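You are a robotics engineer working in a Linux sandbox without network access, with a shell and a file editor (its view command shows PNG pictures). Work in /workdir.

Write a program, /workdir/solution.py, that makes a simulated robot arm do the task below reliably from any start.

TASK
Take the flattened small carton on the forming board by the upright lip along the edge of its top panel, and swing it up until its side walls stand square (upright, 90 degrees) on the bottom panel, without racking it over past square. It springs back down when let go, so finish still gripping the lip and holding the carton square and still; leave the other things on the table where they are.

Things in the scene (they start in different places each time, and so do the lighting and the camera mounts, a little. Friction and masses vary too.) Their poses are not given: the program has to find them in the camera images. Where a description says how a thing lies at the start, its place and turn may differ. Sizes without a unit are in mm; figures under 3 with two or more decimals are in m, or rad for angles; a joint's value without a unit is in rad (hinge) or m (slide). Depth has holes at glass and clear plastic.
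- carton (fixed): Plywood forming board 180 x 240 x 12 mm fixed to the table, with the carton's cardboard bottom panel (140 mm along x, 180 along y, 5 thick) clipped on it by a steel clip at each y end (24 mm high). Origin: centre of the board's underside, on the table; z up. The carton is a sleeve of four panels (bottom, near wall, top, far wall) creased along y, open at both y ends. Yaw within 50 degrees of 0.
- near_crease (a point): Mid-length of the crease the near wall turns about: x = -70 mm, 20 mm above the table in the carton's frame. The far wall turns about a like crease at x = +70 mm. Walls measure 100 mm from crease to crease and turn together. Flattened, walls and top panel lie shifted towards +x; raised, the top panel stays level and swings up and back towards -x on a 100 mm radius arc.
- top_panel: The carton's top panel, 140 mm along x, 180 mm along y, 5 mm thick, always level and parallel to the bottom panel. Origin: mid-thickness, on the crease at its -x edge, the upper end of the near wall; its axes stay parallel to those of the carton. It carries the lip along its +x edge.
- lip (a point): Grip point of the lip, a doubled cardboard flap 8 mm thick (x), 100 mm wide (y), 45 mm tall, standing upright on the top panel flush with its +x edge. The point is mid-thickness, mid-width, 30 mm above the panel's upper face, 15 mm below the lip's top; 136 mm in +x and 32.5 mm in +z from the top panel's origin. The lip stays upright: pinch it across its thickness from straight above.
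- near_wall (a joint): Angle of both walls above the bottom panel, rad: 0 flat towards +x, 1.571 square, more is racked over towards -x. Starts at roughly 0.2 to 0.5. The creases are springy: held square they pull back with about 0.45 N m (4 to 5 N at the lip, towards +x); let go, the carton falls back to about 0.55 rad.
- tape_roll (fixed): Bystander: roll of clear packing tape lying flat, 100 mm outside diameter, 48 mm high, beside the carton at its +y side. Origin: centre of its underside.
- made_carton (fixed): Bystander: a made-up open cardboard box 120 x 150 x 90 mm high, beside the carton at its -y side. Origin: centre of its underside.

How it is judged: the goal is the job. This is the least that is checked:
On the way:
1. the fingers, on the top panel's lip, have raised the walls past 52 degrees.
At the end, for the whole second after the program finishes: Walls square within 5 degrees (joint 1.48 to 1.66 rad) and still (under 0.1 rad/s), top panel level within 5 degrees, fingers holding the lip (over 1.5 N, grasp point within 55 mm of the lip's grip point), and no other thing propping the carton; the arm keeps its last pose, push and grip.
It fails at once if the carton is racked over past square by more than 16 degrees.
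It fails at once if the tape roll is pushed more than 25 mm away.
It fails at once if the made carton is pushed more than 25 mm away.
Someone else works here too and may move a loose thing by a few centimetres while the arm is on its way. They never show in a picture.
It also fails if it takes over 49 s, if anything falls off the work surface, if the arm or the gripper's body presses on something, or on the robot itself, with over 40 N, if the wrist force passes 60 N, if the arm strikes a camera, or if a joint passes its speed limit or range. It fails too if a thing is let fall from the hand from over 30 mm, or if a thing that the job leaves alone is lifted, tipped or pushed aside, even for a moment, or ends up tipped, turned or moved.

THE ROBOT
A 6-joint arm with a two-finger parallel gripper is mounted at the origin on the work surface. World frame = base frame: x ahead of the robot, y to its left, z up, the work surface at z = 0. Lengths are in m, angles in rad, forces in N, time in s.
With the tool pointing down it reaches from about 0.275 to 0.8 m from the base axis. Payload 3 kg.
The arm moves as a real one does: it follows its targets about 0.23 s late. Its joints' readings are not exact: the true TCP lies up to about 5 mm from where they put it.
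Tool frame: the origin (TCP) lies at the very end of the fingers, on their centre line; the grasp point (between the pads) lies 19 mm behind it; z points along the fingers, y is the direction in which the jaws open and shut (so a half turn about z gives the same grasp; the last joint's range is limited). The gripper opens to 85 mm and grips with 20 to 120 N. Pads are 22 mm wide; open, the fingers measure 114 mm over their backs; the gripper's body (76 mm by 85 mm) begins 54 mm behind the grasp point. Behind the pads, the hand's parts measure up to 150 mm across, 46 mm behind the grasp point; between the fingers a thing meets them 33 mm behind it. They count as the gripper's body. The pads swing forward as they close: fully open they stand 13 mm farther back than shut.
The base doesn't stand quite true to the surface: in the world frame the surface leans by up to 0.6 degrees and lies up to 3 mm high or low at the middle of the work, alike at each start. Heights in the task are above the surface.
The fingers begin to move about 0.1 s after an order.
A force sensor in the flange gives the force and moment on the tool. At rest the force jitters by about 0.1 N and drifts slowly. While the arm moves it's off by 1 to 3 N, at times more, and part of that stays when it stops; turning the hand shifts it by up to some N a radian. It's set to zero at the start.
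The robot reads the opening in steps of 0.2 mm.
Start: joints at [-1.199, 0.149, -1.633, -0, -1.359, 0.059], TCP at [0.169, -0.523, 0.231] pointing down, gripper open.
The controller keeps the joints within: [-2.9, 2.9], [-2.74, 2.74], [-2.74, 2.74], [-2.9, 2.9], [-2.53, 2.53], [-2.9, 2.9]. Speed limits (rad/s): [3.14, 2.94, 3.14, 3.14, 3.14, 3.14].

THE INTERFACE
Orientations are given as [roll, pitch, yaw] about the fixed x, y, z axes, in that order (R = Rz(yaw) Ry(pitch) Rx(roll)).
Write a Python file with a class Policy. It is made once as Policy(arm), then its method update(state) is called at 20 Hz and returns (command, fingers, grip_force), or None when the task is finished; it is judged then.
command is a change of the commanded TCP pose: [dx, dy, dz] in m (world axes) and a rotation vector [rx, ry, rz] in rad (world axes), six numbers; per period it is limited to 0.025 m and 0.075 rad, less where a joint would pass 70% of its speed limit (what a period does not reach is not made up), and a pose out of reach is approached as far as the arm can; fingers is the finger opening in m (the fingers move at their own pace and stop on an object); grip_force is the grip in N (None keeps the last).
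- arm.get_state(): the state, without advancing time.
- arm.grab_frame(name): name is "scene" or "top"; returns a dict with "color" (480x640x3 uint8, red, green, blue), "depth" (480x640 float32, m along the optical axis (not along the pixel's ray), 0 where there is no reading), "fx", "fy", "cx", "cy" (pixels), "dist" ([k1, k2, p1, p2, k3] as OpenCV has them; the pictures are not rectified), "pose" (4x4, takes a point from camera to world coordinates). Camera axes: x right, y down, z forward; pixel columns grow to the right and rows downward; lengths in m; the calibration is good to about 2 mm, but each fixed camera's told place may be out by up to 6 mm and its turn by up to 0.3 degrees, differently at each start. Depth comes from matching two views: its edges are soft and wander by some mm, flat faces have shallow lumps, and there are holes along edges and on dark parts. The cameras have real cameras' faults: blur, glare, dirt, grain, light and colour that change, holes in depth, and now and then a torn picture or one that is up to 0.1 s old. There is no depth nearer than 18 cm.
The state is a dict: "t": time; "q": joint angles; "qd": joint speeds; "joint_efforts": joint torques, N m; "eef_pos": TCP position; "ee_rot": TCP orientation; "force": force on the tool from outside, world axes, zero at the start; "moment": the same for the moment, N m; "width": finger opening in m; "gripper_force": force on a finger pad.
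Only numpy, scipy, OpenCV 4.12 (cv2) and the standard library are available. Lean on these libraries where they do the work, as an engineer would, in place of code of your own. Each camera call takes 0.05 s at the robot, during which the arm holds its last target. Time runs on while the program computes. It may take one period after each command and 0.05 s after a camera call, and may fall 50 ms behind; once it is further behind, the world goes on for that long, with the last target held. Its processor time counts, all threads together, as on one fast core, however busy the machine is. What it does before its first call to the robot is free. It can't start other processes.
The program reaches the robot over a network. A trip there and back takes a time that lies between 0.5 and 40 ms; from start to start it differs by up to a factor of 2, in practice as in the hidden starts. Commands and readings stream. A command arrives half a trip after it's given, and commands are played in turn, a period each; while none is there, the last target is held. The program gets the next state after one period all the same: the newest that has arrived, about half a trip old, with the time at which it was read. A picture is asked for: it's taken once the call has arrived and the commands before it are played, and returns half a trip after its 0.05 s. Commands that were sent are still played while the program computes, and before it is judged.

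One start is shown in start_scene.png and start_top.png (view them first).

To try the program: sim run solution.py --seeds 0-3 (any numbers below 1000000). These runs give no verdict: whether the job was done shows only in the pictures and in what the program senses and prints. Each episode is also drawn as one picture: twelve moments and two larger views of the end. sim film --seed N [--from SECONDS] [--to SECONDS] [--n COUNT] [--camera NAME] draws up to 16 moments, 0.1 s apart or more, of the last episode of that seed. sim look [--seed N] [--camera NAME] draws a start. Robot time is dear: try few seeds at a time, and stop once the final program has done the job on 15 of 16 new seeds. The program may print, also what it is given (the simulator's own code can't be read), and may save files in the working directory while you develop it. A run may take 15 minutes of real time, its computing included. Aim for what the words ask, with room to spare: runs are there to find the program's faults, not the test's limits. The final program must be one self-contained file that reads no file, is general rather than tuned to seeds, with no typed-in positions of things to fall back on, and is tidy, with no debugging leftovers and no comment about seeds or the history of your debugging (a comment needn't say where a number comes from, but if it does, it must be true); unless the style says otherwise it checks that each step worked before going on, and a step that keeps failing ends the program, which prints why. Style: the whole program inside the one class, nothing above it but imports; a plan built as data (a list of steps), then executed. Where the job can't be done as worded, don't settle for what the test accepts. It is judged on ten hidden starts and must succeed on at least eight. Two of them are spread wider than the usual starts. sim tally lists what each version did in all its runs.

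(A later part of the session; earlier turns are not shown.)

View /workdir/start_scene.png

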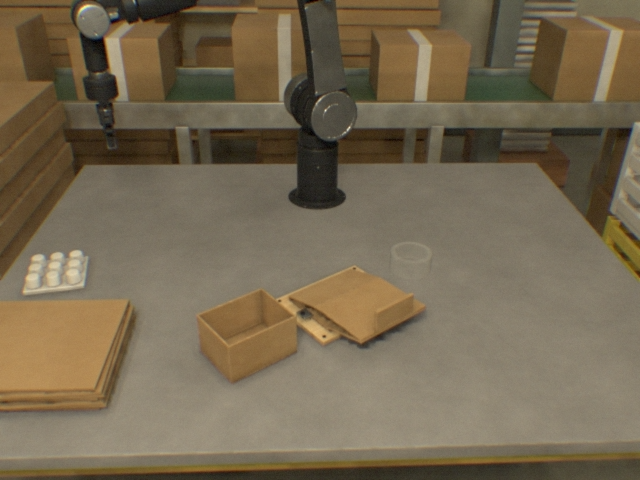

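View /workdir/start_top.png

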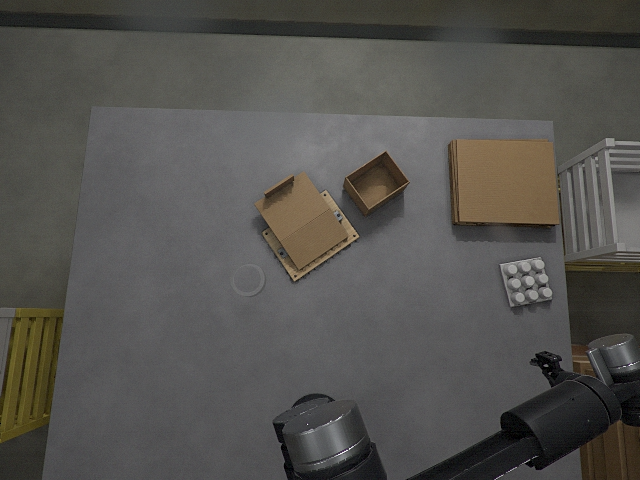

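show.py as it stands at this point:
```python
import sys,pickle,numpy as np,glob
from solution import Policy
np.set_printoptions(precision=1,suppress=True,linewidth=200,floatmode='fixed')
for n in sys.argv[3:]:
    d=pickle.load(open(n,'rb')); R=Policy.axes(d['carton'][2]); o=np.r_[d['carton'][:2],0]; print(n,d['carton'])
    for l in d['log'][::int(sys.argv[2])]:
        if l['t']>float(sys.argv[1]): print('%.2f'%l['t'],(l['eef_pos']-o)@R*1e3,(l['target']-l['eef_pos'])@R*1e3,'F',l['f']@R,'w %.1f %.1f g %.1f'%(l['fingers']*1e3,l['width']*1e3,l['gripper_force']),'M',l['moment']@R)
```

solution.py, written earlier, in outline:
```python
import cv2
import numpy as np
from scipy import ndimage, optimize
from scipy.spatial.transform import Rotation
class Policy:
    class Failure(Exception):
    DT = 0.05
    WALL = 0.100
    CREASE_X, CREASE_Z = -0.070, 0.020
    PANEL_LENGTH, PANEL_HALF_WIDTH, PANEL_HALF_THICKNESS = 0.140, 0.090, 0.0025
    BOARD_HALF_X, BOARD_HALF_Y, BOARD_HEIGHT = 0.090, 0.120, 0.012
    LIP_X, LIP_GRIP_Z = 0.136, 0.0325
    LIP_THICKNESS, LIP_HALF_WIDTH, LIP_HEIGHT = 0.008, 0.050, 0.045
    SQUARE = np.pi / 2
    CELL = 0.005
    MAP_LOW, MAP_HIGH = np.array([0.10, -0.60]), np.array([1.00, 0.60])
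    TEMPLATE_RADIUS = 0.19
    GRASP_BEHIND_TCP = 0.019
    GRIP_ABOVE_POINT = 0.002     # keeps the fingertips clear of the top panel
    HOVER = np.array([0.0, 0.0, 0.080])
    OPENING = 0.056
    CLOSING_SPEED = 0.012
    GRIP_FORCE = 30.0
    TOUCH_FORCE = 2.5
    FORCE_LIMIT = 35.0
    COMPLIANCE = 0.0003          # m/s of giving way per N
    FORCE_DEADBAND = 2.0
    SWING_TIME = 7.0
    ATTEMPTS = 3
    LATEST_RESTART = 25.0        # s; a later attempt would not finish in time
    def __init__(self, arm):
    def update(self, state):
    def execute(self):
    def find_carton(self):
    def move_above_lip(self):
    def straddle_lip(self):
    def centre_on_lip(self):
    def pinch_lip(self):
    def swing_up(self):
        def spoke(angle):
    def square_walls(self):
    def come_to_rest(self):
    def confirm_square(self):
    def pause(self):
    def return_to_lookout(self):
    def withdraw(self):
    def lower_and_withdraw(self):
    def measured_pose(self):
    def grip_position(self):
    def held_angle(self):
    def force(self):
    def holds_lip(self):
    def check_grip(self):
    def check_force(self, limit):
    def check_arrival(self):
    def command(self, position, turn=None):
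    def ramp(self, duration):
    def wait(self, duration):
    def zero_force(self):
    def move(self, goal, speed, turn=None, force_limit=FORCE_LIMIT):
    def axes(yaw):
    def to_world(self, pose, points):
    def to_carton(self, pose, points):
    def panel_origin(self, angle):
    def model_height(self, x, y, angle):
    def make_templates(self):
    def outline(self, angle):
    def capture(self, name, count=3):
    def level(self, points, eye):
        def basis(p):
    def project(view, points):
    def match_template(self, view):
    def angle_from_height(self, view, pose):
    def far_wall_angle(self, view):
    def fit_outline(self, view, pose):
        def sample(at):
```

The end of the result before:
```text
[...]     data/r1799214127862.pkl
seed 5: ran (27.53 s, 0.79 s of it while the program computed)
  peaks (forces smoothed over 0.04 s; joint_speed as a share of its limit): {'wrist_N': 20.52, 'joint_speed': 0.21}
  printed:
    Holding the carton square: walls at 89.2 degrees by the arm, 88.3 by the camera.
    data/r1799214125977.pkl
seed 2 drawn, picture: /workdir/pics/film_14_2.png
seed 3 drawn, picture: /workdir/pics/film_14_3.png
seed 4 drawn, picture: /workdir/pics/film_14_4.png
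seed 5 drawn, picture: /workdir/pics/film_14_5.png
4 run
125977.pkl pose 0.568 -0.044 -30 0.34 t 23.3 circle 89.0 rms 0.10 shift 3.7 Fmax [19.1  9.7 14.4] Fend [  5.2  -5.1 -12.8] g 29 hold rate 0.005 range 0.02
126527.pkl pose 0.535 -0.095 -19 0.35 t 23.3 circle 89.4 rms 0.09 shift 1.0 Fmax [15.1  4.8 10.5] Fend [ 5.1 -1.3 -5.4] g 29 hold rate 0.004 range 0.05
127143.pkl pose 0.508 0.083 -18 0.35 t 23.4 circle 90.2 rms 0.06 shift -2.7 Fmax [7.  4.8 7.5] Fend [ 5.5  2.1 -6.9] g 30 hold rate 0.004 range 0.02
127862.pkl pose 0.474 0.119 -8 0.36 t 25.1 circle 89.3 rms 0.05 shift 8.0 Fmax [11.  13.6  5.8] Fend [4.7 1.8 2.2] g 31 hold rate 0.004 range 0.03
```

```bash
cd /workdir; cat > edge.py <<'E'
import sys,pickle,numpy as np,cv2
from scipy import ndimage,optimize
from solution import Policy
class A:
    def grab_frame(s,n): return s.fr[n].pop(0)
    def get_state(s): return dict(eef_pos=[0,0,0],ee_rot=[0,0,0])
a=A(); p=Policy(a); ims=[]
def model(th,side):
    x0,_,z0=p.panel_origin(th); x1=x0+.14; w=.09; h=.0025
    E=[((.09,-.12,0),(.09,.12,0)),((x0-h,-w,z0+h),(x0-h,w,z0+h)),((.07+h,-w,.017),(.07+h,w,.017)),((x1+h,-w,z0+h),(x1+h,w,z0+h)),((-.09,side*.12,0),(.09,side*.12,0)),((-.07-h,side*w,.02),(x0-h,side*w,z0))]
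    for s in(-1,1): E+=[((.07+h,s*w,.02),(x1+h,s*w,z0)),((x0,s*w,z0+h),(x1,s*w,z0+h))]
    E=np.array(E); P=np.vstack([np.linspace(a,b,30) for a,b in E]); D=np.vstack([np.tile((b-a)/np.linalg.norm(b-a),(30,1)) for a,b in E]); return P,D
for n in sys.argv[1:]:
    d=pickle.load(open(n,'rb')); a.fr={'scene':[f for t,m,f in d['fr'] if m=='scene'][-3:]}
    V=p.capture('scene'); k=d['carton'].copy(); k[3]=np.pi/2; p.carton=k
    side=np.sign(p.to_carton(k,V['pose'][:3,3])[1])
    lg=np.log(cv2.GaussianBlur(V['colour'].astype('f4'),(0,0),.8)+8); I=np.dstack([lg[...,0]-lg[...,2],.5*lg[...,1]])
    P,D=model(k[3],side); px=p.project(V,p.to_world(k,P)); al=p.project(V,p.to_world(k,P+.001*D))-px; ac=al[:,::-1]*[1,-1]/np.linalg.norm(al,axis=1,keepdims=True)
    S=lambda at:np.array([ndimage.map_coordinates(I[...,c],at.T[::-1],order=1) for c in(0,1)])
    pr=lambda q:p.project(V,p.to_world(k+q[:4],model(k[3]+q[3],side)[0])+[0,0,q[4]])
    def cost(q):
        at=pr(q); return -np.sqrt(np.linalg.norm(S(at+ac)-S(at-ac),axis=0)).mean()
    r=optimize.differential_evolution(cost,[(-.03,.03),(-.02,.02),(-.015,.015),(-.2,.2),(-.012,.012)],seed=0,popsize=10,maxiter=70,tol=1e-4)
    print(n[-10:],'edge angle %.1f'%(90+np.degrees(r.x[3])),'depth %.1f'%np.degrees(p.far_wall_angle(V)))
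    px=pr(r.x); c=px.mean(0).astype(int)
    im=cv2.resize(V['colour'][c[1]-80:c[1]+70,c[0]-80:c[0]+80,::-1],None,fx=3,fy=3,interpolation=cv2.INTER_CUBIC)
    for u in ((px-c+[80,80]+.5)*3-.5)[::2]: cv2.circle(im,tuple(np.round(u).astype(int)),1,(0,255,0),-1)
    ims.append(im)
while len(ims)%4: ims.append(ims[0]*0)
cv2.imwrite('pics/end.png',np.vstack([np.hstack(ims[i:i+4]) for i in range(0,len(ims),4)]))
E
python3 edge.py old/r* data/r*; python3 show.py 10 5 data/r*125977.pkl
```

View /workdir/pics/end.png

```text
979480.pkl edge angle 93.3 depth 91.4
979956.pkl edge angle 88.3 depth 88.7
125977.pkl edge angle 87.8 depth 87.8
126527.pkl edge angle 87.0 depth 89.8
127143.pkl edge angle 86.1 depth 86.5
127862.pkl edge angle 91.7 depth 87.1
data/r1799214125977.pkl [ 0.6 -0.0 -0.5  0.3]
10.15 [160.3  -0.0  69.7] [-0.1  0.0 -0.5] F [0.0 0.3 0.1] w 27.2 29.0 g 0.0 M [-0.3 -0.1  0.2]
10.40 [160.3  -0.0  69.7] [-0.1  0.0 -0.5] F [ 0.0  0.2 -0.1] w 24.2 26.1 g 0.0 M [-0.3 -0.2  0.2]
10.65 [160.3  -0.0  69.7] [-0.1  0.0 -0.5] F [-0.1  0.2 -0.0] w 21.2 23.1 g 0.0 M [-0.3 -0.1  0.2]
10.90 [160.3  -0.0  69.7] [-0.1  0.0 -0.5] F [-0.1  0.0 -0.0] w 18.2 20.1 g 0.0 M [-0.3 -0.1  0.2]
11.15 [160.3  -0.0  69.7] [-0.1  0.0 -0.5] F [ 0.0  0.1 -0.1] w 15.2 17.0 g 0.0 M [-0.3 -0.2  0.2]
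11.40 [160.9   0.1  69.8] [-0.7 -0.1 -0.6] F [ 4.3 -0.6  0.3] w 13.4 14.2 g 2.0 M [-0.5 -0.9  0.2]
11.65 [161.2  -0.0  69.8] [ 0.3  0.0 -0.6] F [4.9 0.4 1.3] w 13.4 13.4 g 2.2 M [-0.3 -1.0  0.2]
11.90 [161.3  -0.1  68.7] [1.5 0.1 0.5] F [14.7  0.5  5.7] w 13.4 13.4 g 7.3 M [-0.2 -2.9  0.3]
12.15 [161.9   0.1  67.3] [ 1.0 -0.1  1.9] F [ 9.6 -2.6  4.5] w 13.4 13.4 g 4.7 M [-0.8 -1.9  0.3]
12.40 [162.0  -0.0  67.0] [0.8 0.0 2.2] F [ 8.3 -0.8  3.8] w 12.2 13.4 g 4.0 M [-0.5 -1.7  0.3]
12.65 [162.8  -0.0  67.6] [0.1 0.0 1.5] F [14.2 -1.2  4.5] w 9.2 11.2 g 6.8 M [-0.5 -2.7  0.3]
12.90 [163.9  -0.0  68.5] [-1.0  0.0  0.6] F [18.3 -1.8  6.0] w 6.2 8.3 g 9.3 M [-0.7 -3.6  0.3]
13.15 [164.0  -0.0  68.6] [-1.1  0.0  0.6] F [18.5 -2.4  6.0] w 3.2 7.6 g 29.3 M [-0.8 -3.8  0.5]
13.40 [164.0  -0.0  68.6] [-1.1  0.0  0.6] F [18.8 -2.2  5.8] w 0.2 7.6 g 29.3 M [-0.7 -3.8  0.5]
13.65 [164.0  -0.0  68.6] [-1.1  0.0  0.6] F [18.9 -2.3  5.8] w 0.0 7.6 g 29.3 M [-0.7 -3.8  0.5]
13.90 [164.0  -0.0  68.6] [-0.4  0.0  1.0] F [18.8 -2.2  5.7] w 0.0 7.6 g 29.3 M [-0.8 -3.8  0.5]
14.15 [164.0   0.1  68.7] [ 0.2 -0.2  2.1] F [11.7 -4.2  4.1] w 0.0 7.6 g 29.4 M [-1.0 -2.6  0.5]
14.40 [164.2   0.1  68.2] [-0.0 -0.4  4.3] F [ 8.5 -5.1  1.8] w 0.0 7.6 g 29.5 M [-1.3 -2.1  0.5]
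14.65 [164.0   0.1  68.7] [-0.3 -0.6  6.2] F [ 8.9 -4.1  1.7] w 0.0 7.6 g 29.8 M [-1.1 -2.2  0.5]
14.90 [163.9   0.0  68.9] [-0.8 -0.7  9.0] F [11.2 -3.4  2.7] w 0.0 7.6 g 30.1 M [-0.9 -2.7  0.5]
15.15 [163.7  -0.1  69.2] [-1.5 -0.7 12.6] F [15.0 -2.0  4.1] w 0.0 7.6 g 30.4 M [-0.6 -3.4  0.5]
15.40 [162.5  -0.3  72.8] [-1.8 -0.4 13.4] F [8.1 3.3 1.0] w 0.0 7.6 g 30.8 M [ 0.4 -2.2  0.5]
15.65 [160.7  -0.5  77.3] [-2.5  0.1 13.3] F [-2.1  7.2 -2.8] w 0.0 7.6 g 32.3 M [ 1.0 -0.5  0.4]
15.90 [158.4  -0.3  82.0] [-3.6  0.2 13.2] F [-4.2  3.7 -4.2] w 0.0 7.6 g 32.5 M [ 0.6 -0.3  0.4]
16.15 [155.1  -0.4  88.0] [-4.1  0.4 11.9] F [-4.7  4.4 -5.0] w 0.0 7.6 g 32.0 M [ 0.7 -0.1  0.4]
16.40 [151.7  -0.3  93.3] [-5.0  0.5 11.4] F [-2.7  3.7 -5.2] w 0.0 7.6 g 30.9 M [ 0.5 -0.3  0.4]
16.65 [147.2  -0.3  99.4] [-5.3  0.7  9.9] F [-4.9  5.0 -6.1] w 0.0 7.6 g 30.7 M [ 0.6 -0.0  0.4]
16.90 [142.7  -0.3 104.6] [-6.2  0.8  9.1] F [-3.9  4.6 -7.0] w 0.0 7.6 g 30.1 M [ 0.7 -0.1  0.4]
17.15 [137.5  -0.3 109.8] [-6.7  0.9  7.9] F [-2.1  3.7 -7.2] w 0.0 7.6 g 29.6 M [ 0.5 -0.2  0.5]
17.40 [131.6  -0.2 115.0] [-6.8  1.0  6.3] F [-4.0  2.5 -9.7] w 0.0 7.6 g 30.1 M [ 0.3 -0.1  0.5]
17.65 [125.3  -0.2 119.6] [-6.9  0.9  4.5] F [ -4.6   1.5 -12.7] w 0.0 7.6 g 30.3 M [ 0.1 -0.0  0.5]
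17.90 [119.0  -0.1 123.5] [-7.0  0.9  2.8] F [ -3.0   1.2 -14.3] w 0.0 7.6 g 30.0 M [ 0.0 -0.1  0.5]
18.15 [112.6  -0.1 126.8] [-6.7  0.9  1.3] F [ -1.3  -0.2 -11.4] w 0.0 7.6 g 30.4 M [-0.2 -0.5  0.6]
18.40 [107.5   0.1 129.1] [-7.6  0.7  0.6] F [ 0.9 -2.6 -7.7] w 0.0 7.6 g 29.5 M [-0.8 -0.7  0.6]
18.65 [102.0   0.2 131.0] [-7.6  0.5  0.1] F [ 3.3 -5.0 -3.1] w 0.0 7.6 g 29.6 M [-1.2 -1.0  0.6]
18.90 [ 96.6   0.1 132.7] [-7.3  0.3 -0.4] F [ 4.1 -4.0 -2.7] w 0.0 7.6 g 29.4 M [-1.1 -1.0  0.6]
19.15 [ 91.5   0.1 134.0] [-6.9  0.2 -0.9] F [ 3.6 -3.6 -2.9] w 0.0 7.6 g 29.3 M [-1.0 -1.0  0.6]
19.40 [ 86.8   0.1 134.9] [-6.3  0.2 -1.3] F [ 4.6 -3.2 -2.5] w 0.0 7.6 g 29.1 M [-0.9 -1.1  0.6]
19.65 [ 82.6   0.1 135.5] [-5.6  0.1 -1.6] F [ 4.9 -2.6 -2.6] w 0.0 7.6 g 29.1 M [-0.9 -1.1  0.6]
19.90 [ 79.1   0.0 135.9] [-4.9  0.1 -1.9] F [ 4.9 -3.0 -2.8] w 0.0 7.6 g 29.1 M [-0.9 -1.1  0.6]
20.15 [ 76.1   0.0 136.1] [-4.1  0.0 -2.1] F [ 4.8 -2.5 -2.3] w 0.0 7.6 g 29.1 M [-0.8 -1.1  0.6]
20.40 [ 73.8  -0.0 136.2] [-3.3  0.0 -2.2] F [ 5.3 -2.7 -2.2] w 0.0 7.6 g 29.1 M [-0.8 -1.1  0.6]
20.65 [ 72.3  -0.0 136.3] [-2.4 -0.0 -2.3] F [ 6.0 -2.6 -2.3] w 0.0 7.6 g 29.1 M [-0.8 -1.1  0.6]
20.90 [ 71.5  -0.0 136.3] [-1.7 -0.0 -2.3] F [ 5.4 -2.7 -2.2] w 0.0 7.6 g 29.1 M [-0.8 -1.1  0.6]
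21.15 [ 71.3  -0.0 136.3] [-1.5 -0.0 -2.3] F [ 5.6 -2.8 -1.7] w 0.0 7.6 g 29.1 M [-0.8 -1.1  0.6]
21.40 [ 71.3  -0.0 136.3] [-1.2 -0.0 -1.9] F [ 5.6 -2.5 -1.9] w 0.0 7.6 g 29.1 M [-0.8 -1.1  0.6]
21.65 [ 71.3  -0.0 136.3] [-0.2 -0.0 -0.4] F [ 5.4 -2.6 -4.7] w 0.0 7.6 g 29.0 M [-0.8 -1.1  0.6]
21.90 [ 71.3   0.0 136.4] [ 0.0 -0.0 -0.1] F [  5.3  -2.6 -10.8] w 0.0 7.6 g 28.9 M [-0.8 -1.1  0.6]
22.15 [ 71.3   0.0 136.5] [ 0.0 -0.0 -0.2] F [  4.8  -2.4 -11.9] w 0.0 7.6 g 28.9 M [-0.8 -1.0  0.6]
22.40 [ 71.3   0.0 136.5] [ 0.0 -0.0 -0.2] F [  4.7  -2.7 -12.9] w 0.0 7.6 g 28.9 M [-0.8 -1.0  0.6]
22.65 [ 71.2   0.1 136.5] [ 0.1 -0.1 -0.2] F [  5.1  -4.8 -12.8] w 0.0 7.6 g 29.2 M [-1.2 -1.1  0.6]
23.16 [ 71.2   0.1 136.5] [ 0.1 -0.1 -0.2] F [  5.2  -4.8 -13.0] w 0.0 7.6 g 29.2 M [-1.2 -1.1  0.6]
23.41 [ 71.2   0.1 136.5] [ 0.1 -0.1 -0.2] F [  5.3  -4.7 -13.1] w 0.0 7.6 g 29.2 M [-1.2 -1.1  0.6]
23.66 [ 71.2   0.1 136.5] [ 0.1 -0.1 -0.2] F [  5.6  -4.7 -12.8] w 0.0 7.6 g 29.2 M [-1.2 -1.1  0.6]
23.91 [ 71.2   0.1 136.5] [ 0.1 -0.1 -0.2] F [  5.2  -4.9 -12.6] w 0.0 7.6 g 29.2 M [-1.2 -1.1  0.6]
24.16 [ 71.2   0.1 136.5] [ 0.1 -0.1 -0.2] F [  5.3  -4.9 -12.8] w 0.0 7.6 g 29.2 M [-1.3 -1.1  0.6]
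24.41 [ 71.2   0.1 136.5] [ 0.1 -0.1 -0.2] F [  5.5  -5.0 -12.8] w 0.0 7.6 g 29.2 M [-1.3 -1.1  0.6]
24.66 [ 71.2   0.1 136.5] [ 0.1 -0.1 -0.2] F [  5.1  -4.9 -12.9] w 0.0 7.6 g 29.2 M [-1.3 -1.1  0.6]
24.91 [ 71.2   0.1 136.5] [ 0.1 -0.1 -0.2] F [  5.6  -5.0 -12.9] w 0.0 7.6 g 29.2 M [-1.3 -1.1  0.6]
25.16 [ 71.2   0.1 136.5] [ 0.1 -0.1 -0.2] F [  5.5  -5.0 -12.9] w 0.0 7.6 g 29.2 M [-1.3 -1.1  0.6]
25.41 [ 71.2   0.1 136.5] [ 0.1 -0.1 -0.2] F [  5.5  -4.6 -12.5] w 0.0 7.6 g 29.2 M [-1.2 -1.1  0.6]
25.66 [ 71.2   0.1 136.5] [ 0.1 -0.1 -0.2] F [  5.1  -4.8 -12.7] w 0.0 7.6 g 29.2 M [-1.3 -1.1  0.6]
```

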